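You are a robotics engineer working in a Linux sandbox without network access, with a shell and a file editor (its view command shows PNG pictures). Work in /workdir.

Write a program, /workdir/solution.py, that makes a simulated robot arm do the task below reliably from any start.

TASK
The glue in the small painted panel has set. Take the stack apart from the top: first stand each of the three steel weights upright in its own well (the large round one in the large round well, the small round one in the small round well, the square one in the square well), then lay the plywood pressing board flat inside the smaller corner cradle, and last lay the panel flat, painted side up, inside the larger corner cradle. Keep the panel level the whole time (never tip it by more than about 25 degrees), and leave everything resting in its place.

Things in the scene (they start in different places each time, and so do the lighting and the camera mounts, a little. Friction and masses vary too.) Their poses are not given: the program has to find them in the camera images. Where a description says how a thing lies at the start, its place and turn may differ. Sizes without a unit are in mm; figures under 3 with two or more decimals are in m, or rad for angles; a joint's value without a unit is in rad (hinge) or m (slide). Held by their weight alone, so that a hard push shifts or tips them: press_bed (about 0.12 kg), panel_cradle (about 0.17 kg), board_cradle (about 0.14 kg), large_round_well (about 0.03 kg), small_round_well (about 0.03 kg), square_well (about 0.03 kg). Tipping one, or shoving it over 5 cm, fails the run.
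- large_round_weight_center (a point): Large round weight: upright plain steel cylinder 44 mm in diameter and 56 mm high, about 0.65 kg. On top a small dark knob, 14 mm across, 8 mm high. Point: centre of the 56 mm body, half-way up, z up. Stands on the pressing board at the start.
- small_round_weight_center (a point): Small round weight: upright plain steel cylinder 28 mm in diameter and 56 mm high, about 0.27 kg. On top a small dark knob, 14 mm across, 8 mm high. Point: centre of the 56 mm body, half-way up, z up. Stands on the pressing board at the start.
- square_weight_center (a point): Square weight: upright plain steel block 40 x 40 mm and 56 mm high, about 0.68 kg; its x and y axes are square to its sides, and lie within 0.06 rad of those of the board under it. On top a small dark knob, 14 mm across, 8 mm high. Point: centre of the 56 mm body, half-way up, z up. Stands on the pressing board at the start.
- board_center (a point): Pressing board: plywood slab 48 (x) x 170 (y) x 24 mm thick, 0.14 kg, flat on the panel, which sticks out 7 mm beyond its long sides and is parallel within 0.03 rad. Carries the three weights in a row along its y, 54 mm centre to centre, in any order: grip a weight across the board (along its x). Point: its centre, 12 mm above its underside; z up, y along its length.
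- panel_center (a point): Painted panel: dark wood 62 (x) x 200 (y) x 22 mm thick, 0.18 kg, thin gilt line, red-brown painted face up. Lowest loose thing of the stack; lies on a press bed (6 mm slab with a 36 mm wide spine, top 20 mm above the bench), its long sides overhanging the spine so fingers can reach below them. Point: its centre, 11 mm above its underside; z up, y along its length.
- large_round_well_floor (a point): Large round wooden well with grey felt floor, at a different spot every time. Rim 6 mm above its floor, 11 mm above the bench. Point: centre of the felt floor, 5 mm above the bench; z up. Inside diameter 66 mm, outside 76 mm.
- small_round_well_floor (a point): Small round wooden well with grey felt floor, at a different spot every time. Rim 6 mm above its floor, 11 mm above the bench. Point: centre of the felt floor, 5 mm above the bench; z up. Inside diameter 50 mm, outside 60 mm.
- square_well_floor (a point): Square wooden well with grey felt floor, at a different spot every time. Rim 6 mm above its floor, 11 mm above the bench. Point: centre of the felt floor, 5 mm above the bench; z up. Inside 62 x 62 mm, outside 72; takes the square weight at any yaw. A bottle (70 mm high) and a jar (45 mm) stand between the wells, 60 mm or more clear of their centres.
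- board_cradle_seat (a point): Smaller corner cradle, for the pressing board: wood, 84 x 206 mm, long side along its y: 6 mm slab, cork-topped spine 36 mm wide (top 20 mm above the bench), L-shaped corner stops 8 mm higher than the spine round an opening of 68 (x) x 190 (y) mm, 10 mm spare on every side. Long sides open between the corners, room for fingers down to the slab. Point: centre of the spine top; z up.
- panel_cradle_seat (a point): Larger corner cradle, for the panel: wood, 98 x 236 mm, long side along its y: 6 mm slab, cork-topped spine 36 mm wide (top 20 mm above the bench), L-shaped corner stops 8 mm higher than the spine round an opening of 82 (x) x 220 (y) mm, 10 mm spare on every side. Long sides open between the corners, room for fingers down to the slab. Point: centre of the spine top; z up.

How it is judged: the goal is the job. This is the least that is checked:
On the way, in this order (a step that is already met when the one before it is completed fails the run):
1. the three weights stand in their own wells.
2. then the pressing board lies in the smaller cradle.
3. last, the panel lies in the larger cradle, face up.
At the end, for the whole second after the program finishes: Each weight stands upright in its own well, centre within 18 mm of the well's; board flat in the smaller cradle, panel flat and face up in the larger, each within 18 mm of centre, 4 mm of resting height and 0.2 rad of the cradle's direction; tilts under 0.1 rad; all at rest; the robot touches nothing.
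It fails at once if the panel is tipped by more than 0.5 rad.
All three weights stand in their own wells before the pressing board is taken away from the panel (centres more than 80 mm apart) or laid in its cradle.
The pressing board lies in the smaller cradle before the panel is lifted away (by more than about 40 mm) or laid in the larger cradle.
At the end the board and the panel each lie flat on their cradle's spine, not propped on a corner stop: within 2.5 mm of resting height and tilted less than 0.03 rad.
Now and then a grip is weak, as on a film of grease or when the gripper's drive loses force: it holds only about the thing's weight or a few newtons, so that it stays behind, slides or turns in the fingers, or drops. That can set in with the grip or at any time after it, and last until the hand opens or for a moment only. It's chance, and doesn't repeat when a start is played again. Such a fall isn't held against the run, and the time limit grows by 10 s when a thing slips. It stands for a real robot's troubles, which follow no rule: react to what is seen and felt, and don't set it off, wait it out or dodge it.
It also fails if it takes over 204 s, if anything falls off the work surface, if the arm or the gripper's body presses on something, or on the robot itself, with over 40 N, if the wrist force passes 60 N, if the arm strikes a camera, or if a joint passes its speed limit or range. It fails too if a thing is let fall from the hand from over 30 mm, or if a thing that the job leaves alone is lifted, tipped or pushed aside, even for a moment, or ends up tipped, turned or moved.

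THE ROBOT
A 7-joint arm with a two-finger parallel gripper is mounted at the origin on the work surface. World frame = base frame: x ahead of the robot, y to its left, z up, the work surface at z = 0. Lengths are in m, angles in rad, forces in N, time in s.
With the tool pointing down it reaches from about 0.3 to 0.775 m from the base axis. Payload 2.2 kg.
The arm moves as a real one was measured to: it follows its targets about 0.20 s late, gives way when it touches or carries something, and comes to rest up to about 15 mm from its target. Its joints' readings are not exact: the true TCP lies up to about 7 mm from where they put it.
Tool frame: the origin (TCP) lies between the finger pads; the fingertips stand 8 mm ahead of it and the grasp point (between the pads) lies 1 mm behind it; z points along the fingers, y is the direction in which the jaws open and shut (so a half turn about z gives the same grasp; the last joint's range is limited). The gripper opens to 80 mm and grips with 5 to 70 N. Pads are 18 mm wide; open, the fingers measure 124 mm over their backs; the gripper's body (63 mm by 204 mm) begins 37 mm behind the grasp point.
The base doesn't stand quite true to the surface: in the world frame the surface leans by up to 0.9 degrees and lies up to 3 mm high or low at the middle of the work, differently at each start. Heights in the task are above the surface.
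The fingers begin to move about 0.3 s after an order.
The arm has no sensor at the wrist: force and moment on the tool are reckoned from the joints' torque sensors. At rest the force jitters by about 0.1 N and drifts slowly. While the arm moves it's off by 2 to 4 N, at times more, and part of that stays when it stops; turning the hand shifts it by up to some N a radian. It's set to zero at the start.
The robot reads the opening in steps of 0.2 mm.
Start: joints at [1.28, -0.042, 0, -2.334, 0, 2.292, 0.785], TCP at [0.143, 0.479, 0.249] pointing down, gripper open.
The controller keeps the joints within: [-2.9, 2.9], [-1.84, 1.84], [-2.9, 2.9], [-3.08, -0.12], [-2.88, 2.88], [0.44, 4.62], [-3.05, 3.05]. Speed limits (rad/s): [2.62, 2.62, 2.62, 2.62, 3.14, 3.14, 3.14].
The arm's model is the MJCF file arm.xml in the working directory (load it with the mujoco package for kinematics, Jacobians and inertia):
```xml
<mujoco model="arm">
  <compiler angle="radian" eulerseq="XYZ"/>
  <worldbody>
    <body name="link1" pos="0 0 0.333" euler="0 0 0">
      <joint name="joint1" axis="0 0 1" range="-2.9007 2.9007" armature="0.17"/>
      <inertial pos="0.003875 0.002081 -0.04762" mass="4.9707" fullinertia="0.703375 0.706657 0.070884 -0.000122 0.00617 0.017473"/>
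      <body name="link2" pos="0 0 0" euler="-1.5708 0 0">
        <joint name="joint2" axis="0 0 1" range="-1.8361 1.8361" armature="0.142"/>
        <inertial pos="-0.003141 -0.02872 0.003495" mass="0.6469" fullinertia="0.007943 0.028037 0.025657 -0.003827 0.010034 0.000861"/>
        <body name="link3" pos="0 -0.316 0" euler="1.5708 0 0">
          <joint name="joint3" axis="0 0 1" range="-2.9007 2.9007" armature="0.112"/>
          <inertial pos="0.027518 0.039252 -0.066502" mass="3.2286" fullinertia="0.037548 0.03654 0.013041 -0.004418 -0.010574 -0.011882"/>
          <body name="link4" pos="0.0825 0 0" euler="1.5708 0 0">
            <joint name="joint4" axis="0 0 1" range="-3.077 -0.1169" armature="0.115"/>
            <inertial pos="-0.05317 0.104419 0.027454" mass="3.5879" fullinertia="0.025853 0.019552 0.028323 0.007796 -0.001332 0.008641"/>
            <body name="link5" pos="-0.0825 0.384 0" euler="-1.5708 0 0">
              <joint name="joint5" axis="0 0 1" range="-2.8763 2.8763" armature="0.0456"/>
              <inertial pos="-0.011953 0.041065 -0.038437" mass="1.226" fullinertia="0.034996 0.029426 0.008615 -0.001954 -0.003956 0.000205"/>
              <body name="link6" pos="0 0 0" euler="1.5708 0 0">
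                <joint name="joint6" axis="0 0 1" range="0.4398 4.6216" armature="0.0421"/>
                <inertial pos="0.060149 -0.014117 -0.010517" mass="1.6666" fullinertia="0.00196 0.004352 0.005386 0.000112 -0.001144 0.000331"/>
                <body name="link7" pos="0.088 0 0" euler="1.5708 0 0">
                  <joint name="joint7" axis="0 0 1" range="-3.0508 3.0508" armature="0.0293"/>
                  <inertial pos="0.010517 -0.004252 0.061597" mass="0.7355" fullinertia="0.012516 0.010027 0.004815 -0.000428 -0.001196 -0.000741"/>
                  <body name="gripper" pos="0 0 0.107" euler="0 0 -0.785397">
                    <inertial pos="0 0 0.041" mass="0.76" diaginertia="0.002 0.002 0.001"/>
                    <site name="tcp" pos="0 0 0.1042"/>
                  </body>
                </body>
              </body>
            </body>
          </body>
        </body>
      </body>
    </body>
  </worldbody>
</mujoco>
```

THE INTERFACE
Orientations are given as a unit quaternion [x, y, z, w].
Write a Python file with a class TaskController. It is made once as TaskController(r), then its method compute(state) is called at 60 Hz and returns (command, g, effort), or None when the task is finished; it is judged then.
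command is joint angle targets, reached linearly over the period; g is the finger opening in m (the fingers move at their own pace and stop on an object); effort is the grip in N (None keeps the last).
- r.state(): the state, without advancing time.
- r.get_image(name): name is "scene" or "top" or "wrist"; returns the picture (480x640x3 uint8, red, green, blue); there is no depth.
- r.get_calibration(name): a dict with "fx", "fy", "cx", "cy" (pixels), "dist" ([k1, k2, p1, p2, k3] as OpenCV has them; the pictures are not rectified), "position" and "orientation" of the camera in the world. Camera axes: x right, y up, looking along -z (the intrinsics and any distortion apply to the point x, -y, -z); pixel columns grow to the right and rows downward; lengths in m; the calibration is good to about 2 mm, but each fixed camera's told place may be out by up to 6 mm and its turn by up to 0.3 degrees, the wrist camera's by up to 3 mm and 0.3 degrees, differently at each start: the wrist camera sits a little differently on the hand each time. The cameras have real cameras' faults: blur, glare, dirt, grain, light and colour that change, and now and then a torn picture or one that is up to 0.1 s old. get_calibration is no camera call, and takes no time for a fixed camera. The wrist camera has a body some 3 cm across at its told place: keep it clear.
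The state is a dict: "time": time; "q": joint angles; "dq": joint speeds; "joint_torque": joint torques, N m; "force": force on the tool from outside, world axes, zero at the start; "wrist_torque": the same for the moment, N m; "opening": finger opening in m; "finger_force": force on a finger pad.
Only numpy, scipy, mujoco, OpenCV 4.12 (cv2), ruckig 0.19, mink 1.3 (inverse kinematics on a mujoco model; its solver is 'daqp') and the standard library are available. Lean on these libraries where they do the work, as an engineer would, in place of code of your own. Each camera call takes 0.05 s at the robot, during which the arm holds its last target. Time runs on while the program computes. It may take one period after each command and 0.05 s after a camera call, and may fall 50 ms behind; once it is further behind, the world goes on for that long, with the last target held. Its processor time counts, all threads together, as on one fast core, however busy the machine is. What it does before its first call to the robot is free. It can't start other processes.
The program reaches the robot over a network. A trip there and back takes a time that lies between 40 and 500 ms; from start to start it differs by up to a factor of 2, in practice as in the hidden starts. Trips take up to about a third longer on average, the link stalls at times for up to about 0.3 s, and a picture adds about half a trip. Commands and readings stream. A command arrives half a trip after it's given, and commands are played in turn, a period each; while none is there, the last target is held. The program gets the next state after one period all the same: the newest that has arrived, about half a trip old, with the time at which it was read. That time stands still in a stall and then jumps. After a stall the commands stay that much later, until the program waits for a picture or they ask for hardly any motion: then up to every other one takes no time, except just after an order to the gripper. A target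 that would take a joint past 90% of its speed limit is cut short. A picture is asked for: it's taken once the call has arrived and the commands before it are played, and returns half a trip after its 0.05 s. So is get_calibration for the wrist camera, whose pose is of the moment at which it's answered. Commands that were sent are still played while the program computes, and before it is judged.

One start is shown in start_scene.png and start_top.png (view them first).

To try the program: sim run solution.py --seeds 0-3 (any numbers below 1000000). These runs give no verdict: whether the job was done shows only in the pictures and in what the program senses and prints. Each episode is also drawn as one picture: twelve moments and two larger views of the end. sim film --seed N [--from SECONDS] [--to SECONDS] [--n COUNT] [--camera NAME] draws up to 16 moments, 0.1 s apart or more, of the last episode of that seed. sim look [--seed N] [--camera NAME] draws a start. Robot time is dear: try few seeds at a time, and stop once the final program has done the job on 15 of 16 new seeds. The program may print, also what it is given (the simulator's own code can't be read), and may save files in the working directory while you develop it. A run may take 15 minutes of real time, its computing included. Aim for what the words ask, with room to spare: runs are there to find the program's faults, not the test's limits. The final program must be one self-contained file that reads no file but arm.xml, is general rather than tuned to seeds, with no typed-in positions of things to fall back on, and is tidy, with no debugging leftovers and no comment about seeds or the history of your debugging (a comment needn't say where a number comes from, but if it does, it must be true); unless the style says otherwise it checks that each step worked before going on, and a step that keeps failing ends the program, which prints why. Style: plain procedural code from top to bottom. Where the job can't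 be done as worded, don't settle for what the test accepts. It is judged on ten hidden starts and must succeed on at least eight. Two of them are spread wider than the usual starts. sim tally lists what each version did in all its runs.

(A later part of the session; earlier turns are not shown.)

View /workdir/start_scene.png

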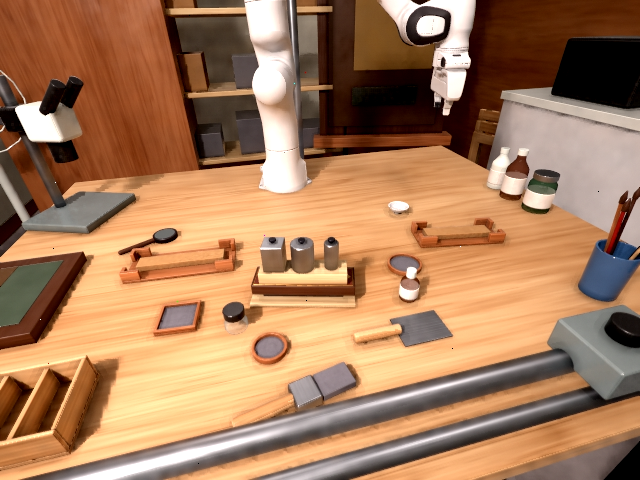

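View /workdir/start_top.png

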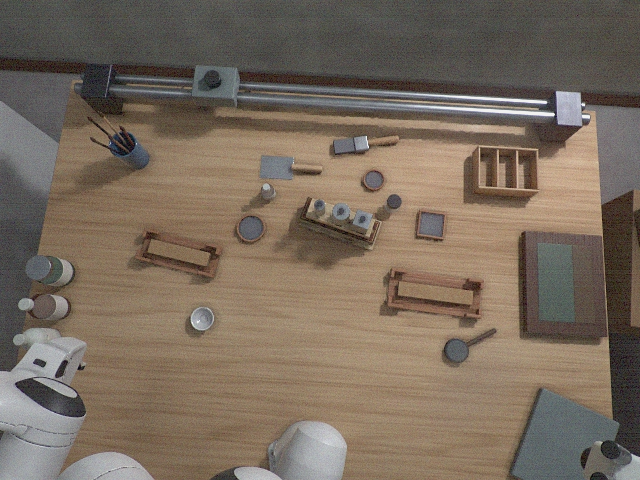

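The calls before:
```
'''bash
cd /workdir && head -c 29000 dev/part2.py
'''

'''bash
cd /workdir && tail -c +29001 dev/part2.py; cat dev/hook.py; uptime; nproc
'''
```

```text


# ---------------------------------------------------------------- rough layout

BENCH_LOW, BENCH_HIGH = np.array([0.22, -0.52]), np.array([0.80, 0.52])


def flatten(view):
    """The view without slow changes of light and colour across the picture."""
    flat = view.features - cv2.GaussianBlur(view.features, (0, 0), 0.032 * view.focal[0] / view.position[2])
    return SimpleNamespace(**{**vars(view), "features": flat})


def stack_candidates(view):
    """Places where three dark knobs on grey stand in a row."""
    step = 0.0025
    plan = plan_view(view, WEIGHT_Z + 0.060, BENCH_LOW, BENCH_HIGH, step)
    spot = draw_template([(circle(0.014), DARKER)], 0, step, 0.005)
    grey = cv2.GaussianBlur(-plan[..., 2], (0, 0), 3)
    grey = np.clip(grey / np.percentile(grey, 99), 0, 1)
    knobs = np.maximum(correlate(plan[..., 0].copy(), spot[..., 0].copy()), 0) * np.sqrt(grey)
    knobs = cv2.dilate(knobs, np.ones((3, 3)))
    yaws = np.radians(np.arange(-90, 90, 3))
    scores = [np.cbrt(np.prod([cv2.warpAffine(knobs, np.c_[np.eye(2), turn(yaw) @ [0, y] / step], knobs.shape[::-1])
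                               for y in ROW], axis=0)) for yaw in yaws]
    return best_peaks(scores, yaws, BENCH_LOW, step, WEIGHT_Z, 4)


def candidates(views, name):
    """Likely poses of a thing anywhere on the bench, best first, from views high above it."""
    peaks = []
    for view in views:
        if name == "stack":
            peaks += stack_candidates(view)
        else:
            shape = SHAPES[name]
            step, degrees = (0.005, 6) if shape.kind == "cradle" else (0.003, 15)
            peaks += match_shape(view, shape, 0.0, BENCH_LOW, BENCH_HIGH, all_yaws(shape, degrees), step, 4)
    return [pose for _, pose in sorted(peaks, key=lambda peak: -peak[0])]


def clear_spot(view):
    """The place in easy reach that is farthest from anything not coloured like the bench."""
    step = 0.005
    plan = plan_view(view, 0.01, BENCH_LOW, BENCH_HIGH, step)
    bare = np.linalg.norm(plan * [0.5, 1, 1], axis=2) < 0.22
    room = cv2.distanceTransform(bare.astype(np.uint8), cv2.DIST_L2, 5)
    rows, columns = np.indices(room.shape)
    x, y = BENCH_LOW[0] + step * columns, BENCH_LOW[1] + step * rows
    room[(np.hypot(x, y) < 0.35) | (np.hypot(x, y) > 0.60) | (np.abs(y) > 0.35) | (x < 0.30)] = 0
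    return level_pose(x.flat[room.argmax()], y.flat[room.argmax()], 0.0, 0.0)


def changed_spots(before, after, known):
    """Places where something has turned up between two top pictures, apart from the known things."""
    step = 0.003
    plans = [plan_view(view, 0.025, BENCH_LOW, BENCH_HIGH, step) for view in (before, after)]
    change = np.linalg.norm(cv2.GaussianBlur(plans[1] - plans[0], (0, 0), 1.5) * [0.6, 1, 1], axis=2)
    for shape, pose in known:
        corners = np.vstack([to_world(pose, np.c_[polygon, np.full(len(polygon), z)])
                             for polygon, bottom, top in shape.solids for z in (bottom, top)])
        rays = corners - after.position
        cells = (after.position + rays * ((0.025 - after.position[2]) / rays[:, 2:]))[:, :2] - BENCH_LOW
        hull = cv2.convexHull(np.round(cells / step).astype(np.int32))
        cv2.fillConvexPoly(change, hull, 0)
        cv2.polylines(change, [hull], True, 0, 5)
    peaks = best_peaks([cv2.GaussianBlur(change, (0, 0), 4)], [0.0], BENCH_LOW, step, 0.0, 3)
    return [pose for score, pose in peaks if score > 0.15]


# ---------------------------------------------------------------- arm

PERIOD = 1 / 60
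OPEN = 0.080
GRIP_FORCE = 60.0
LAG = 0.35              # s from a command until the readings show it carried out
SAFE_Z = 0.175          # the empty hand travels at or above this height
FLIP = np.diag([1.0, -1.0, -1.0])      # a hand pose with no pitch points straight down

# The arm as a spring and damper with dry friction, fitted to recorded moves.
JOINT_STIFFNESS = np.array([40, 30, 50, 25, 35, 25, 10.0])
JOINT_DAMPING = np.array([4, 6, 5, 5, 3, 2, 1.0])
TOOL_STIFFNESS = np.array([360, 360, 360, 17, 17, 17.0])
TOOL_DAMPING = np.array([37, 37, 37, 2, 2, 2.0])
FRICTION = np.array([0.50, 0.95, 0.40, 0.70, 0.60, 0.57, 0.35])
TORQUE_OFFSET = np.array([0, -0.9, 0, 0.43, 0, 0, 0])


def make_arm(robot):
    model = mujoco.MjModel.from_xml_path("arm.xml")
    state = robot.state()
    arm = SimpleNamespace(
        robot=robot, state=state, read_at=state["time"], force=np.zeros(3),
        camera_shift=np.zeros(2), top_shift=np.zeros(6), first_top_view=None,
        model=model, data=mujoco.MjData(model), solver=mink.Configuration(model, state["q"]),
        reach_task=mink.FrameTask("tcp", "site", position_cost=1.0, orientation_cost=0.5),
        posture_task=mink.PostureTask(model, cost=[0, 0, 0.02, 0, 0, 0, 0]),
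        limits=[mink.ConfigurationLimit(model, min_distance_from_limits=0.08)],
        velocity=np.zeros(7), sliding=np.zeros(7), torque=np.zeros(7),
        bias=np.zeros(6), steady=np.zeros(6), correcting=True,
        opening=OPEN, holding=False, load=0.0, held_width=0.0, last_held=None)
    arm.posture_task.set_target(state["q"])
    arm.hand = hand_pose(arm)
    arm.target = arm.parking = level_pose(*arm.hand[:4])
    return arm


def hand_pose(arm):
    arm.data.qpos[:] = arm.state["q"]
    mujoco.mj_kinematics(arm.model, arm.data)
    angles = Rotation.from_matrix(arm.data.site("tcp").xmat.reshape(3, 3) @ FLIP).as_euler("ZYX")
    return np.r_[arm.data.site("tcp").xpos, angles]


def pose_error(arm):
    error = arm.target - arm.hand
    return np.r_[error[:3], wrap(error[3:], 2 * np.pi)]


def joint_velocity(arm, solver, pose):
    """Joint speeds that take a solver's configuration to a hand pose in one period."""
    arm.reach_task.set_target(mink.SE3.from_rotation_and_translation(
        mink.SO3.from_matrix(rotation(pose) @ FLIP), pose[:3]))
    return mink.solve_ik(solver, [arm.reach_task, arm.posture_task], PERIOD, "daqp", damping=1e-4, limits=arm.limits)


def can_follow(arm, poses):
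    """Whether the joints can take the hand smoothly through a list of poses, clear of the base."""
    solver = mink.Configuration(arm.model, arm.solver.q)
    for start, end in itertools.pairwise([arm.target, *poses]):
        count = 2 + int(np.max(np.abs(end - start) / ([0.01] * 3 + [0.04] * 3)))
        for pose in np.linspace(start, end, count):
            velocity = joint_velocity(arm, solver, pose)
            solver.integrate_inplace(velocity, PERIOD)
            wrist = to_world(pose, np.array([0, 0, 0.2]))
            if (np.abs(velocity).max() * PERIOD > 0.2 or np.linalg.norm(wrist[:2]) < 0.25
                    or np.linalg.norm(arm.reach_task.compute_error(solver)) > 0.006):
                return False
    return True


def lead(arm, velocity):
    """How far the joint targets must lead the wanted angles to overcome friction, damping, inertia and load."""
    jacobian = np.zeros((6, 7))
    mujoco.mj_jacSite(arm.model, arm.solver.data, jacobian[:3], jacobian[3:], arm.model.site("tcp").id)
    arm.sliding = np.clip(arm.sliding + velocity * PERIOD / 0.0007, -1, 1)
    acceleration = np.clip((velocity - arm.velocity) / PERIOD, -4, 4)
    arm.velocity = velocity
    torque = (FRICTION * arm.sliding + TORQUE_OFFSET + JOINT_DAMPING * velocity
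              + arm.solver.get_inertia_matrix() @ acceleration
              + jacobian.T @ (TOOL_DAMPING * (jacobian @ velocity)) + jacobian[2] * arm.load)
    arm.torque += 0.35 * (torque - arm.torque)
    return np.linalg.solve(np.diag(JOINT_STIFFNESS) + jacobian.T * TOOL_STIFFNESS @ jacobian, arm.torque)


def step(arm, target):
    """One control period. What error is left is integrated on the axes whose target is steady."""
    change = np.abs(target - arm.target) * [1, 1, 1, 0.1, 0.1, 0.1]
    arm.target = target
    arm.steady = np.where(change > 1e-8, 0.0, arm.steady + PERIOD)
    sideways = np.delete(change, 2).max()
    if sideways > 1e-8:
        arm.steady[:] = 0.0
        arm.bias *= np.exp(-sideways / 0.04)
    if arm.correcting:
        elapsed = min(arm.state["time"] - arm.read_at, 2 * PERIOD)
        error, slack = pose_error(arm), np.array([0.0004] * 3 + [0.003] * 3)
        error -= np.clip(error, -slack, slack)
        limit = np.array([0.012, 0.012, 0.012, 0.03, 0, 0])
        arm.bias = np.clip(arm.bias + 1.3 * elapsed * error * (arm.steady > LAG), -limit, limit)
    arm.read_at = arm.state["time"]

    velocity = joint_velocity(arm, arm.solver, target + arm.bias)
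    velocity /= max(1.0, np.abs(velocity).max() / 1.8)
    arm.solver.integrate_inplace(velocity, PERIOD)
    yield arm.solver.q + lead(arm, velocity), arm.opening, GRIP_FORCE

    arm.hand = hand_pose(arm)
    arm.force += 0.25 * (arm.state["force"] - arm.force)
    if arm.holding and arm.state["opening"] > arm.held_width - 0.003:
        arm.last_held = arm.hand
    if arm.holding and arm.state["opening"] < 0.009:      # a weight caught by its knob is still held
        arm.holding, arm.load = False, 0.0


def wait(arm, seconds):
    for _ in range(round(seconds / PERIOD)):
        yield from step(arm, arm.target)


def move(arm, goal, speed=0.35, stop=None):
    """Straight move of the hand. Returns False if the stop condition cut it short."""
    request, path = ruckig.InputParameter(6), ruckig.Trajectory(6)
    request.current_position, request.target_position = arm.target, goal
    # Near full stretch the elbow has to turn fast for little travel.
    stretch = max(np.linalg.norm(goal[:2]), np.linalg.norm(arm.target[:2]))
    speed = min(speed, np.interp(stretch, [0.62, 0.77], [0.35, 0.16]))
    leaning = max(np.abs(goal[4:]).max(), np.abs(arm.target[4:]).max()) > 0.4
    request.max_velocity = [min(speed, 0.15)] * 3 + [0.6] * 3 if leaning else [speed] * 3 + [1.3, 0.6, 0.6]
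    request.max_acceleration = [0.6 if arm.holding else 0.9] * 3 + [2.5] * 3
    request.max_jerk = [4.0] * 3 + [15.0] * 3
    request.synchronization = ruckig.Synchronization.Phase
    ruckig.Ruckig(6).calculate(request, path)
    for time in np.arange(PERIOD, path.duration + PERIOD, PERIOD):
        yield from step(arm, np.array(path.at_time(min(time, path.duration))[0]))
        if stop and stop():
            return False
    return True


def settle(arm, height_tolerance=0.006, stop=None):
    """Wait until the hand is at its target. Returns False if the stop condition came first."""
    for _ in range(round(2.5 / PERIOD)):
        yield from step(arm, arm.target)
        if stop and stop():
            return False
        if (np.all(np.abs(pose_error(arm)[:4]) < [0.0015, 0.0015, height_tolerance, 0.012])
                and np.abs(arm.state["dq"]).max() < 0.04):
            break
    return True


def travel(arm, goal):
    """Take the empty hand to a pose, keeping above everything on the way."""
    if distance(goal, arm.target) > 0.05 or np.abs(goal - arm.target)[3:].max() > 0.3:
        yield from move(arm, at_height(arm.target, max(arm.target[2], SAFE_Z)))
        yield from move(arm, at_height(goal, max(goal[2], SAFE_Z)))
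    yield from move(arm, goal)


def set_fingers(arm, opening):
    """Order an opening and wait until the fingers have reached it or have stopped on something."""
    arm.opening = opening
    ordered = changed = arm.state["time"]
    start = last = arm.state["opening"]
    while arm.state["time"] < ordered + 2.5:
        yield from step(arm, arm.target)
        now, reading = arm.state["time"], arm.state["opening"]
        if abs(reading - last) > 0.0005:
            last, changed = reading, now
        if abs(reading - opening) < 0.002 or (abs(reading - start) > 0.002 and now > changed + 0.25):
            return


def top_view(arm):
    """The median of three top pictures, which removes tears and some grain."""
    image = np.median([arm.robot.get_image("top") for _ in range(3)], axis=0)
    return flatten(make_view(image, arm.robot.get_calibration("top")))


def wrist_view(arm):
    """A wrist picture, taken once the arm has come to rest."""
    arm.correcting = False
    yield from wait(arm, LAG)
    for _ in range(90):
        if np.abs(arm.state["dq"]).max() < 0.02:
            break
        yield from step(arm, arm.target)
    arm.correcting = True
    view = make_view(arm.robot.get_image("wrist"), arm.robot.get_calibration("wrist"))
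    view.position[:2] += turn(arm.hand[3]) @ arm.camera_shift
    return view


# ---------------------------------------------------------------- room for the hand

def hand_yaws(place, yaw, period):
    """All hand yaws, a whole number of periods from yaw, that the last joint can reach at a place."""
    middle = np.arctan2(place[1], place[0]) + np.pi / 4
    options = yaw + period * np.arange(-24, 25)
    return options[np.abs(options - middle) < 2.7]


def nearest_yaw(place, yaw, period, wanted):
    options = hand_yaws(place, yaw, period)
    return options[np.argmin(np.abs(options - wanted))]


def other_things(world, name):
    return [thing for other, thing in world.items() if other != name]


def obstacle_points(things):
    """Points on the sides and top edges of things."""
    return np.vstack([to_world(pose, outline(polygon, z, 0.008)[0]) for shape, pose in things
                      for polygon, bottom, top in shape.solids for z in np.arange(top, bottom, -0.015)])


def clearance(hand, opening, points):
    """Least distance from fingers, gripper body, camera and wrist to the points,
    and from all but the fingers to the bench."""
    half = opening / 2
    boxes = np.array([([-0.011, half, -0.008], [0.011, half + 0.022, 0.038]),
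                      ([-0.011, -half - 0.022, -0.008], [0.011, -half, 0.038]),
                      ([-0.032, -0.102, 0.038], [0.032, 0.102, 0.40]),
                      ([0.0, -0.030, 0.064], [0.100, 0.020, 0.40]),
                      ([-0.055, -0.055, 0.100], [0.055, 0.055, 0.40])])
    local = to_local(hand, points[np.linalg.norm(points[:, :2] - hand[:2], axis=1) < 0.25])
    outside = np.maximum(boxes[:, :1] - local, local - boxes[:, 1:])
    gaps = np.linalg.norm(np.maximum(outside, 0), axis=2) + np.minimum(outside.max(axis=2), 0)
    lowest = hand[2] + np.min(boxes[2:] * rotation(hand)[2], axis=1).sum(axis=1).min()
    return gaps.min(initial=lowest)


def carry_height(start, end, radius, points):
    """Height for the underside of a carried thing to pass over everything near its way."""
    if distance(start, end) < 0.02:
        return 0.045
    way = np.linspace(start[:2], end[:2], 40)
    near = np.linalg.norm(points[:, None, :2] - way, axis=2).min(axis=1) < radius + 0.025
    bottle_top = 0.070      # cleared always, in case the bottle was not seen
    return points[near, 2].max(initial=bottle_top) + 0.028


# ---------------------------------------------------------------- looking

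def look_pose(arm, thing):
    """Where the wrist camera has a good view of a thing."""
    shape, pose = thing
    ahead, above = {"stack": (-0.008, 0.115), "cradle": (-0.008, 0.165), "slab": (-0.008, 0.165),
                    "well": (0.035, 0.165), "weight": (0.0, 0.075), "toppled": (0.068, 0.165)}[shape.kind]
    yaw = arm.target[3] if distance(pose, arm.target) < 0.05 else np.pi / 2
    if shape.kind in ("stack", "cradle", "slab"):
        yaw = nearest_yaw(pose, pose[3] + np.pi / 2, np.pi, np.pi / 2)
    place = pose[:2] - turn(yaw) @ [ahead, 0]
    place *= min(1.0, 0.74 / np.linalg.norm(place))
    return level_pose(*place, max(pose[2] + shape.patch_height + above, SAFE_Z), yaw)


# Later tries look from a little aside, which moves glare and dirt off the thing.
VIEWPOINTS = np.array([[0, 0, 0, 0, 0, 0], [-0.02, 0, 0.02, 0, 0, 0], [-0.01, 0.01, 0.01, -0.7, 0, 0]])


def bench_height(world, place):
    """Height of the bench near a place, from the cradles and the press bed."""
    poses = [pose for name, (shape, pose) in world.items() if shape.kind == "cradle" or name == "press bed"]
    if not poses:
        return 0.0
    return np.average([pose[2] for pose in poses], weights=[(distance(pose, place) + 0.05) ** -2 for pose in poses])


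def identify_stack(view, guess):
    """The things of the stack near the guess, or nothing if it is not there."""
    fits = [(measure(view, row_shape(order), guess), order) for order in itertools.permutations(WEIGHTS)]
    (row, score, support), order = max(fits, key=lambda fit: fit[0][1] + fit[0][2])
    if score < 0.25 or support < 0.55:
        return {}
    poses = {name: np.r_[to_world(row, np.array([0, y, 0])), row[3:]] for name, y in zip(order, ROW)}
    for name, z in (("board", BOARD_Z), ("panel", PANEL_Z), ("press bed", 0.0)):
        poses[name] = at_height(row, row[2] - WEIGHT_Z + z)
    return {name: Thing(SHAPES[name], pose) for name, pose in poses.items()}


def identify_holder(view, guess, kind, world):
    """The well or cradle near the guess, or nothing if there is no new one."""
    yaw_reach, z_sigma = (0.8, 0.002) if kind == "well" else (0.14, 0.01)
    fits = {name: measure(view, shape, guess, list(world.values()), 0.035, yaw_reach, z_sigma)
            for name, shape in SHAPES.items() if shape.kind == kind}
    name = max(fits, key=lambda n: fits[n][1] + fits[n][2])
    pose, score, support = fits[name]
    return {name: Thing(SHAPES[name], pose)} if score > 0.35 and support > 0.6 and name not in world else {}


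def calibrate_camera(arm, cradle):
    """Find where the wrist camera really sits by measuring a cradle again with the hand turned."""
    first_yaw = arm.hand[3]
    for angle in (-1.7, -1.2):
        yield from move(arm, level_pose(*arm.target[:3], first_yaw + angle))
        view = yield from wrist_view(arm)
        second, _, support = measure(view, *cradle, reach=0.015, yaw_reach=0.0, z_sigma=0.002)
        shift = np.linalg.solve(turn(first_yaw) - turn(arm.hand[3]), second[:2] - cradle.pose[:2])
        if support > 0.6 and np.linalg.norm(shift) < 0.010:
            arm.camera_shift = shift
            cradle.pose[:2] += turn(first_yaw) @ shift
            return True
    return False


def sweep(arm):
    """Wrist pictures of the whole bench from high up, for when the top camera has missed something."""
    views = []
    for y in (-0.27, 0.0, 0.27)[::1 if arm.target[1] < 0 else -1]:
        yield from travel(arm, level_pose(0.50, y + 0.06, 0.42, np.pi / 2))
        views.append(flatten((yield from wrist_view(arm))))
    return views


def is_free(world, place):
    return all(distance(place, pose) > (0.075 if shape.period == np.pi else 0.05) for shape, pose in world.values())


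def confirm(arm, world, name, guess):
    """Look at a guessed place. Returns what is really there, by name."""
    shape = row_shape(WEIGHTS) if name == "stack" else SHAPES[name]
    guess = at_height(guess, guess[2] + bench_height(world, guess))
    viewpoint = look_pose(arm, Thing(shape, guess))
    for aside in VIEWPOINTS[:2]:
        yield from travel(arm, viewpoint + aside)
        view = yield from wrist_view(arm)
        found = identify_stack(view, guess) if name == "stack" else identify_holder(view, guess, shape.kind, world)
        if found:
            return found
    return {}


def survey(arm):
    """Find everything: guesses from the top camera, each confirmed with the wrist camera."""
    world, shifts, calibrated, swept = {}, [], False, []
    for group in (("stack", "board cradle", "panel cradle"), ("large well", "small well", "square well")):
        guesses = {name: candidates([arm.first_top_view], name)[:3] for name in group}
        second_chance = set(group)
        while missing := [name for name in group if ("press bed" if name == "stack" else name) not in world]:
            for name in missing:
                guesses[name] = [pose for pose in guesses[name] if is_free(world, pose)]
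                if not guesses[name] and name in second_chance:
                    second_chance.remove(name)
                    swept = swept or (yield from sweep(arm))
                    guesses[name] = [pose for pose in candidates(swept, name) if is_free(world, pose)][:4]
                if not guesses[name]:
                    raise Failure(f"cannot find the {name}")
            name = min(missing, key=lambda n: distance(guesses[n][0], arm.target))
            guess = guesses[name].pop(0)
            found = yield from confirm(arm, world, name, guess)
            if found:
                world.update(found)
                shifts.append(np.mean([pose[:2] for _, pose in found.values()], axis=0) - guess[:2])
                if "cradle" in name and not calibrated:
                    calibrated = yield from calibrate_camera(arm, *found.values())

    arm.top_shift[:2] = np.median(shifts, axis=0)
    for name in ("jar", "bottle"):
        free = [pose for pose in candidates([arm.first_top_view], name) if is_free(world, pose)]
        if free:
            world[name] = Thing(SHAPES[name], at_height(free[0] + arm.top_shift, bench_height(world, free[0])))
    return world


def locate(arm, world, name, loose=False):
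    """Measure a thing where it is believed to be; if loose, it may lean or lie higher than
    believed. Returns whether it is there."""
    (shape, guess), others = world[name], other_things(world, name)
    leaning = loose and shape.kind == "slab"
    z_sigma = 0.005 if loose or shape.kind in ("slab", "cradle") else 0.002
    ends = (0.0, np.pi) if shape.kind == "toppled" else (0.0,)      # either end may have the knob
    viewpoint, best, best_support = look_pose(arm, world[name]), None, 0.55
    for aside in VIEWPOINTS:
        yield from travel(arm, viewpoint + aside)
        view = yield from wrist_view(arm)
        if leaning:
            pose, support = max(polish_leaning(view, shape, guess, others),
                                measure_leaning(view, shape, level_pose(*guess[:4]), others), key=lambda fit: fit[1])
        else:
            pose, _, support = max((measure(view, shape, guess + [0, 0, 0, end, 0, 0], others, 0.018, z_sigma=z_sigma)
                                    for end in ends), key=lambda fit: fit[1] + fit[2])
        if support > best_support:
            best, best_support = pose, support
        if best_support > (0.8 if leaning else 0.62):
            break
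    if best is not None:
        world[name] = Thing(shape, best)
    return best is not None


# ---------------------------------------------------------------- finding a fallen thing

def resting_heights(world, name, place, radius):
    """Heights of the bench and of the tops of other things within a radius of a place."""
    heights = [bench_height(world, place)]
    for shape, pose in other_things(world, name):
        spot = to_local(pose, np.r_[place[:2], pose[2]])[:2]
        heights += [pose[2] + top for polygon, _, top in shape.solids if shape.kind != "weight"
                    and cv2.pointPolygonTest(polygon.astype(np.float32), tuple(spot), True) > -radius]
    return heights


def spot_slab(view, world, name, spot):
    """How the board or the panel has come to rest near a spot, or None."""
    shape, z = SHAPES[name], bench_height(world, spot) + 0.02
    peaks = match_shape(view, shape, z, spot[:2] - 0.08, spot[:2] + 0.08, all_yaws(shape, 6), 0.003, 2)
    yaw, home_yaw = world[name].pose[3], world[HOMES[name]].pose[3]
    as_carried = level_pose(*spot[:2], z, yaw + wrap(home_yaw - yaw, np.pi) / 2)
    for guess in (peaks[0][1], as_carried, peaks[1][1]):
        pose, support = measure_leaning(view, shape, guess, other_things(world, name))
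        if support > 0.65:
            return Thing(shape, pose)
    return None


def spot_weight(view, world, name, spot, ruled_out):
    """How a weight has come to rest near a spot, upright or on its side, or None."""
    lookalikes = [world[other].pose for other in (*WEIGHTS, "jar") if other != name and other in world] + ruled_out
    levels = np.unique(np.round(np.array(resting_heights(world, name, spot, 0.07)) / 0.02)) * 0.02
    fits = []
    for shape, z in itertools.product((SHAPES[name], TOPPLED[name]), levels):
        for _, guess in match_shape(view, shape, z, spot[:2] - 0.07, spot[:2] + 0.07, all_yaws(shape, 15), 0.003, 2):
            below = min(resting_heights(world, name, guess, 0.005), key=lambda height: abs(height - z))
            if abs(below - z) > 0.012 or any(distance(guess, pose) < 0.025 for pose in lookalikes):
                continue
            pose, score, support = measure(view, shape, at_height(guess, below), other_things(world, name),
                                           reach=0.012, z_sigma=0.004)
            if support > 0.55:
                fits.append((support + 0.3 * score, Thing(shape, pose)))
    return max(fits, key=lambda fit: fit[0])[1] if fits else None


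def search_near(arm, world, name, spot, ruled_out):
    """Look round a spot for a fallen thing. Returns whether it was found and measured."""
    ahead, z = (0.02, 0.24) if name in WEIGHTS else (-0.06, 0.30)
    place = spot[:2] - [0, ahead]
    yield from travel(arm, level_pose(*place * min(1.0, 0.70 / np.linalg.norm(place)), z, np.pi / 2))
    view = yield from wrist_view(arm)
    fallen = spot_weight(view, world, name, spot, ruled_out) if name in WEIGHTS else spot_slab(view, world, name, spot)
    if not fallen:
        return False
    believed, world[name] = world[name], fallen
    if (yield from locate(arm, world, name, loose=True)):
        return True
    world[name] = believed
    return False


def search(arm, world, name, last_known, ruled_out):
    """Find a thing that is not where it should be: near where it was last known to be,
    or where the top picture has changed since the start. Returns whether it was found."""
    bed = world["press bed"].pose
    stayed_behind = distance(last_known, world[name].pose) < 0.015
    if stayed_behind and (yield from search_near(arm, world, name, last_known, ruled_out)):
        return True
    yield from travel(arm, arm.parking)
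    yield from wait(arm, LAG)
    accounted_for = [world[other] for other in HOMES if other != name]
    accounted_for += [Thing(shape, at_height(bed, z)) for shape, z in
                      ((row_shape(WEIGHTS), WEIGHT_Z), (SHAPES["board"], BOARD_Z), (SHAPES["panel"], PANEL_Z))]
    spots = changed_spots(arm.first_top_view, top_view(arm),
                          [Thing(shape, pose - arm.top_shift) for shape, pose in accounted_for])
    spots = [spot + arm.top_shift for spot in spots]
    for spot in (*spots[:1], last_known, *spots[1:]):
        if (yield from search_near(arm, world, name, spot, ruled_out)):
            return True
    return False


# ---------------------------------------------------------------- handling

ATTEMPTS = 6
TIME_LIMIT, TRANSFER_TIME = 204.0, 18.0

# A way to grip. Once the thing is level, the grip point is `along` the hand's x from its centre and
# `up` from its underside, the hand is pitched by `pitch`, and its yaw is the thing's plus `yaw`.
Grip = namedtuple("Grip", "hand along up pitch yaw rank", defaults=(0.0, np.pi / 2, 0))
# Hand poses for gripping and setting down, the height in between, and the thing as it is left.
Plan = namedtuple("Plan", "pick place height result")


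def finger_gap(shape):
    return min(shape.width + 0.026, OPEN)


def weight_grips(world, name):
    """From above; across the row if the weight is still on the board."""
    (shape, pose), board = world[name], world["board"].pose
    in_row = distance(pose, board) < 0.08 and pose[2] > board[2] + 0.015
    yaw = board[3] if in_row and not shape.period else pose[3]
    for angle in hand_yaws(pose, yaw + np.pi / 2, np.pi if in_row else shape.period or np.pi / 12):
        yield Grip(level_pose(*pose[:2], pose[2] + 0.039, angle), 0.0, 0.039)


def slab_grips(shape, pose):
    """Square to the slab; at its middle by preference, else shallower or off to one end."""
    for rank, (along, depth) in enumerate(itertools.product((0, 0.015, -0.015, 0.03, -0.03), (0.009, 0.005))):
        for angle in hand_yaws(pose, pose[3] + np.pi / 2, np.pi):
            side = np.sign(np.sin(angle - pose[3]))
            axes = rotation(pose) @ rotation(level_pose(0, 0, 0, side * np.pi / 2))
            point = to_world(pose, np.array([0, side * along, shape.height - depth]))
            tilt = Rotation.from_matrix(axes).as_euler("ZYX")[1:]
            yield Grip(np.r_[point, angle, tilt], along, shape.height - depth, rank=rank)


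def lying_grips(shape, pose):
    """From above, to move a toppled weight as it lies; higher up if neighbours are in the way."""
    for rank, up in enumerate(max(shape.width / 2, 0.016) + np.array([0, 0.004, 0.008])):
        for yaw in (np.pi / 2, -np.pi / 2):
            for angle in hand_yaws(pose, pose[3] + yaw, 2 * np.pi):
                yield Grip(level_pose(*pose[:2], pose[2] + up, angle), 0.0, up, yaw=yaw, rank=2 * rank)


def righting_grips(shape, pose):
    """Leaning towards a toppled weight's knob, so that a quarter swing of the hand stands it up."""
    point = to_world(pose, np.array([0, 0.009, max(shape.width / 2, 0.017)]))
    for pitch in np.radians([
```

```text
35, 25, -45]):
        for angle in hand_yaws(pose, pose[3] + np.sign(pitch) * np.pi / 2, 2 * np.pi):
            yield Grip(np.r_[point, angle, pitch, 0], 0.0, 0.037, pitch - np.sign(pitch) * np.pi / 2)


def best_plan(arm, world, name, grips, result, least_room=-1.0):
    """The reachable way to get a thing to `result` with room round the hand and the least turning."""
    (shape, pose), goal = world[name], result.pose
    points, gap = obstacle_points(other_things(world, name)), finger_gap(shape)
    enough = 0.010 if shape.kind == "slab" else 0.018
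    # Pressing down slides the hand a little away from the base, so aim that much short.
    aim = goal[:2] * (1 - 0.0025 / np.linalg.norm(goal[:2]))

    @functools.cache
    def places(along, up, pitch, yaw):
        hands = [np.r_[aim + turn(angle) @ [along, 0], goal[2] + up, angle, pitch, 0]
                 for angle in hand_yaws(goal, goal[3] + yaw, result.shape.period or np.pi / 12)]
        return [(hand, min(clearance(hand, gap, points), enough)) for hand in hands]

    options = []
    for grip in grips:
        pick, pick_room = grip.hand, min(clearance(grip.hand, gap, points), enough)
        for place, place_room in places(grip.along, grip.up, grip.pitch, grip.yaw):
            turning = abs(pick[3] - arm.target[3]) + abs(place[3] - pick[3]) + abs(place[3] - np.pi / 2)
            if min(pick_room, place_room) > least_room:
                options.append((0.001 * turning + 0.0005 * grip.rank - pick_room - place_room, pick, place))
    for _, pick, place in sorted(options, key=lambda option: option[0])[:30]:
        leaning = abs(place[4]) > 0.4
        radius = 0.13 if leaning else np.linalg.norm(shape.solids[0][0], axis=1).max()
        height = max(carry_height(pose, goal, radius, points) + place[2] - goal[2], pick[2] + 0.045)
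        if can_follow(arm, [at_height(pick, SAFE_Z), pick, at_height(pick, height),
                            at_height(place, height), place, at_height(place, SAFE_Z)]):
            return Plan(pick, place, height, result)
    return None


def plan_transfer(arm, world, name):
    """The next move that brings a thing towards its place, or None. Standing a toppled weight up
    takes room, so it is first laid on a clear patch of the bench, pointing a suitable way."""
    (shape, pose), (home_shape, home) = world[name], world[HOMES[name]]
    seated = Thing(SHAPES[name], at_height(home, home[2] + home_shape.seat))
    if shape.kind == "weight":
        return best_plan(arm, world, name, weight_grips(world, name), seated)
    if shape.kind == "slab":
        return best_plan(arm, world, name, slab_grips(shape, pose), seated)
    spot = clear_spot(arm.first_top_view) + arm.top_shift
    if distance(pose, spot) < 0.05:
        if plan := best_plan(arm, world, name, righting_grips(shape, pose), seated, 0.003):
            return plan
    for yaw in np.arctan2(spot[1], spot[0]) + np.radians([0, 180, 30, 150, -30, 210, -60, 240, -90]):
        laid = Thing(shape, level_pose(*spot[:2], bench_height(world, spot), yaw))
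        if best_plan(arm, {**world, name: laid}, name, righting_grips(*laid), seated, 0.008):
            if plan := best_plan(arm, world, name, lying_grips(shape, pose), laid, -0.012):
                return plan
    return None


def pushed_up(arm, newtons):
    """A stop condition: the upward force on the hand has grown by so much since now."""
    start = arm.force[2]
    return lambda: arm.force[2] > start + newtons


def grip_is_firm(arm):
    return arm.state["finger_force"] > 0.8 * GRIP_FORCE and arm.state["opening"] > arm.held_width - 0.003


def take_hold(arm, name, shape, pick):
    """Lower the hand round a thing and close it. Returns whether the thing is firmly held."""
    arm.opening = finger_gap(shape)
    yield from travel(arm, at_height(pick, pick[2] + 0.045))
    yield from settle(arm)
    blocked = pushed_up(arm, 10.0)
    if not ((yield from move(arm, pick, 0.06, blocked)) and (yield from settle(arm, 0.0015, blocked))):
        print(f"the fingers met something on their way down to the {name}")
        return False
    arm.correcting = False
    yield from set_fingers(arm, 0.0)
    arm.correcting = True
    arm.held_width = arm.state["opening"]
    if abs(arm.held_width - shape.width) > 0.005 or not grip_is_firm(arm):
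        print(f"poor grip on the {name}: {1000 * arm.state['opening']:.0f} mm, {arm.state['finger_force']:.0f} N")
        return False
    arm.holding, arm.last_held = True, arm.hand
    return True


def set_down(arm, place):
    """Lower the held thing until it is felt to rest."""
    def lost():
        return not arm.holding

    hover = at_height(place, min(place[2] + 0.035, arm.target[2]))
    if not ((yield from move(arm, hover, 0.15, lost)) and (yield from settle(arm, stop=lost))):
        return
    touched = pushed_up(arm, 5.0 + 0.5 * arm.load)
    for _ in range(4):
        yield from move(arm, at_height(place, place[2] - 0.030), 0.022, lambda: touched() or lost())
        yield from wait(arm, 0.25)
        if touched() or lost():
            return


def carry(arm, name, pick, place, height):
    """Take the gripped thing to its place. Returns whether it got there in the hand."""
    arm.load = 9.81 * SHAPES[name].mass
    yield from move(arm, at_height(pick, height), 0.15)
    yield from wait(arm, LAG)      # until the readings show the end of the lift
    if arm.holding and not grip_is_firm(arm):
        print(f"the grip on the {name} has weakened; putting it back")
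        yield from set_down(arm, pick)
        return False
    if arm.holding:
        yield from move(arm, at_height(place, height), 0.30, lambda: not arm.holding)
    if arm.holding:
        yield from set_down(arm, place)
    if not arm.holding:
        print(f"the {name} slipped out of the fingers")
    return arm.holding


def let_go(arm, shape):
    """Take the push off, open the fingers and rise."""
    arm.correcting, arm.holding, arm.load = False, False, 0.0
    yield from move(arm, at_height(arm.target, max(arm.target[2], arm.hand[2] - arm.bias[2])))
    yield from set_fingers(arm, finger_gap(shape))
    arm.correcting = True
    yield from move(arm, at_height(arm.target, max(arm.target[2], SAFE_Z)), 0.25)
    arm.opening = OPEN


def is_seated(world, name):
    """Whether a thing rests at the right height and wholly inside its rim or corner stops."""
    (shape, pose), (home_shape, home) = world[name], world[HOMES[name]]
    polygon = shape.solids[0][0]
    base = to_local(home, to_world(pose, np.c_[polygon, np.zeros(len(polygon))]))
    room = np.abs(home_shape.solids[0][0]).max(axis=0) - (0.005 if home_shape.kind == "well" else 0.008)
    spread = np.abs(base[:, :2]) if home_shape.period else np.linalg.norm(base[:, :2], axis=1)[:, None]
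    return (shape.kind != "toppled" and np.all(spread < room - 0.002)
            and np.all(np.abs(base[:, 2] - home_shape.seat) < 0.007))


def transfer(arm, world, name):
    """One pick and place. Returns "placed", "doubtful", "fell", "missed" or "not moved"."""
    shape = world[name].shape
    plan = plan_transfer(arm, world, name)
    if not plan:
        raise Failure(f"the arm cannot reach the {name} as it lies")
    outcome = "not moved"
    if (yield from take_hold(arm, name, shape, plan.pick)):
        if (yield from carry(arm, name, plan.pick, plan.place, plan.height)):
            # At rest at the wrong height, it has slid in the fingers or come down on a rim or a stop.
            outcome = "placed" if abs(arm.hand[2] - plan.place[2]) < 0.0055 else "doubtful"
            world[name] = plan.result
        elif not arm.holding:
            outcome = "fell"
    elif arm.state["opening"] < 0.009:
        outcome = "missed"
    yield from let_go(arm, shape)
    return outcome


def put_away(arm, world, name, unsure, deadline):
    """Move one thing to its place, trying again until it is both felt and seen to rest there;
    past the deadline, being seen there is enough. unsure names what a fall may have disturbed."""
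    home, outcome, trusted, ruled_out = HOMES[name], None, True, []
    for attempt in itertools.count():
        last_known = arm.last_held if outcome == "fell" else world[name].pose
        if outcome == "missed":
            ruled_out.append(last_known)
        if outcome in ("fell", "missed") or not (yield from locate(arm, world, name, loose=name in unsure)):
            if (yield from search(arm, world, name, last_known, ruled_out)):
                trusted = False
                unsure.update(other for other, (_, pose) in world.items()
                              if min(distance(pose, last_known), distance(pose, world[name].pose)) < 0.16)
            elif outcome == "placed" and is_seated(world, name):
                print(f"cannot make out the {name}, but it was felt to rest in the {home}")
            else:
                raise Failure(f"cannot find the {name}")
        unsure.discard(name)
        if is_seated(world, name) and (trusted or arm.state["time"] > deadline):
            print(f"{arm.state['time']:5.1f} s: the {name} rests in the {home}")
            return
        if attempt == ATTEMPTS:
            raise Failure(f"the {name} is still not in the {home} after {ATTEMPTS} tries")
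        if home in unsure or distance(world[name].pose, world[home].pose) < 0.03:
            unsure.discard(home)
            if not (yield from locate(arm, world, home)):
                print(f"cannot make out the {home}; taking it to be where it was")
        outcome = yield from transfer(arm, world, name)
        trusted = outcome == "placed"


def do_job(arm):
    try:
        arm.first_top_view = top_view(arm)
        world = yield from survey(arm)
        # A well close to the stack is served last, when no tall weight is left in the hand's way.
        order = sorted(WEIGHTS, key=lambda n: -distance(world[HOMES[n]].pose, world["board"].pose))
        order += ["board", "panel"]
        done, unsure = set(), set()
        while waiting := [name for name in order if name not in done or name in unsure]:
            yield from put_away(arm, world, waiting[0], unsure, TIME_LIMIT - TRANSFER_TIME * (len(waiting) + 0.5))
            done.add(waiting[0])
        print("done")
    except Failure as reason:
        print(f"stopped: {reason}")


class TaskController:
    def __init__(self, robot):
        self.arm = make_arm(robot)
        self.job = do_job(self.arm)

    def compute(self, state):
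        self.arm.state = state
        return next(self.job, None)


# ---- development logging
import pickle as _pk,time as _tm
_LOG=dict(ticks=[],views=[],meas=[],ev=[])
_mv,_me,_TC=make_view,measure,TaskController
_A=[]
def make_view(image,cal):
    v=_mv(image,cal);v.id=len(_LOG['views']);_LOG['views'].append((np.asarray(image).astype('u1'),cal,_A[0].state['time']));return v
def measure(view,shape,guess,*a,**k):
    r=_me(view,shape,guess,*a,**k);n=[n for n,s in SHAPES.items() if s is shape]+['top '+n for n,s in TOPPLED.items() if s is shape]
    _LOG.setdefault('pos',{})[view.id]=view.position.copy();_LOG['meas'].append((view.id,n[0] if n else 'row',guess.copy(),(r[0].copy(),*r[1:]),shape.points,a,k));return r
def _wrapgen(fn):
    f=globals()[fn]
    def g(arm,*a,**k):
        _LOG['ev'].append((arm.state['time'],fn,[x.copy() if hasattr(x,'copy') else x for x in a],arm.hand.copy()))
        return (yield from f(arm,*a,**k))
    globals()[fn]=g
for _f in ('take_hold','carry','let_go','locate'):_wrapgen(_f)
class TaskController(_TC):
    def __init__(s,r):
        super().__init__(r);_A[:]=[s.arm]
        s.name='data/run_%d.pkl'%int(abs(r.get_calibration('top')['position'][0]*1e6)%1e5);print(s.name)
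    def save(s): _pk.dump(_LOG,open(s.name,'wb'))
    def compute(s,st):
        try: c=super().compute(st)
        except Exception: s.save();raise
        a=s.arm
        _LOG['ticks'].append(np.r_[st['time'],a.target,a.hand,a.bias,st['force'],st['opening'],st['finger_force'],a.opening,st['wrist_torque'],st['q'],_tm.time()])
        if c is None:print('camera shift',np.round(a.camera_shift*1e3,1),'wall %.0f'%(_tm.time()-_LOG['ticks'][0][-1]))
        if c is None or (len(_LOG['ticks'])%3000==0): s.save()
        return c
 09:31:25 up  1:35,  0 users,  load average: 0.47, 1.11, 1.52
4
```

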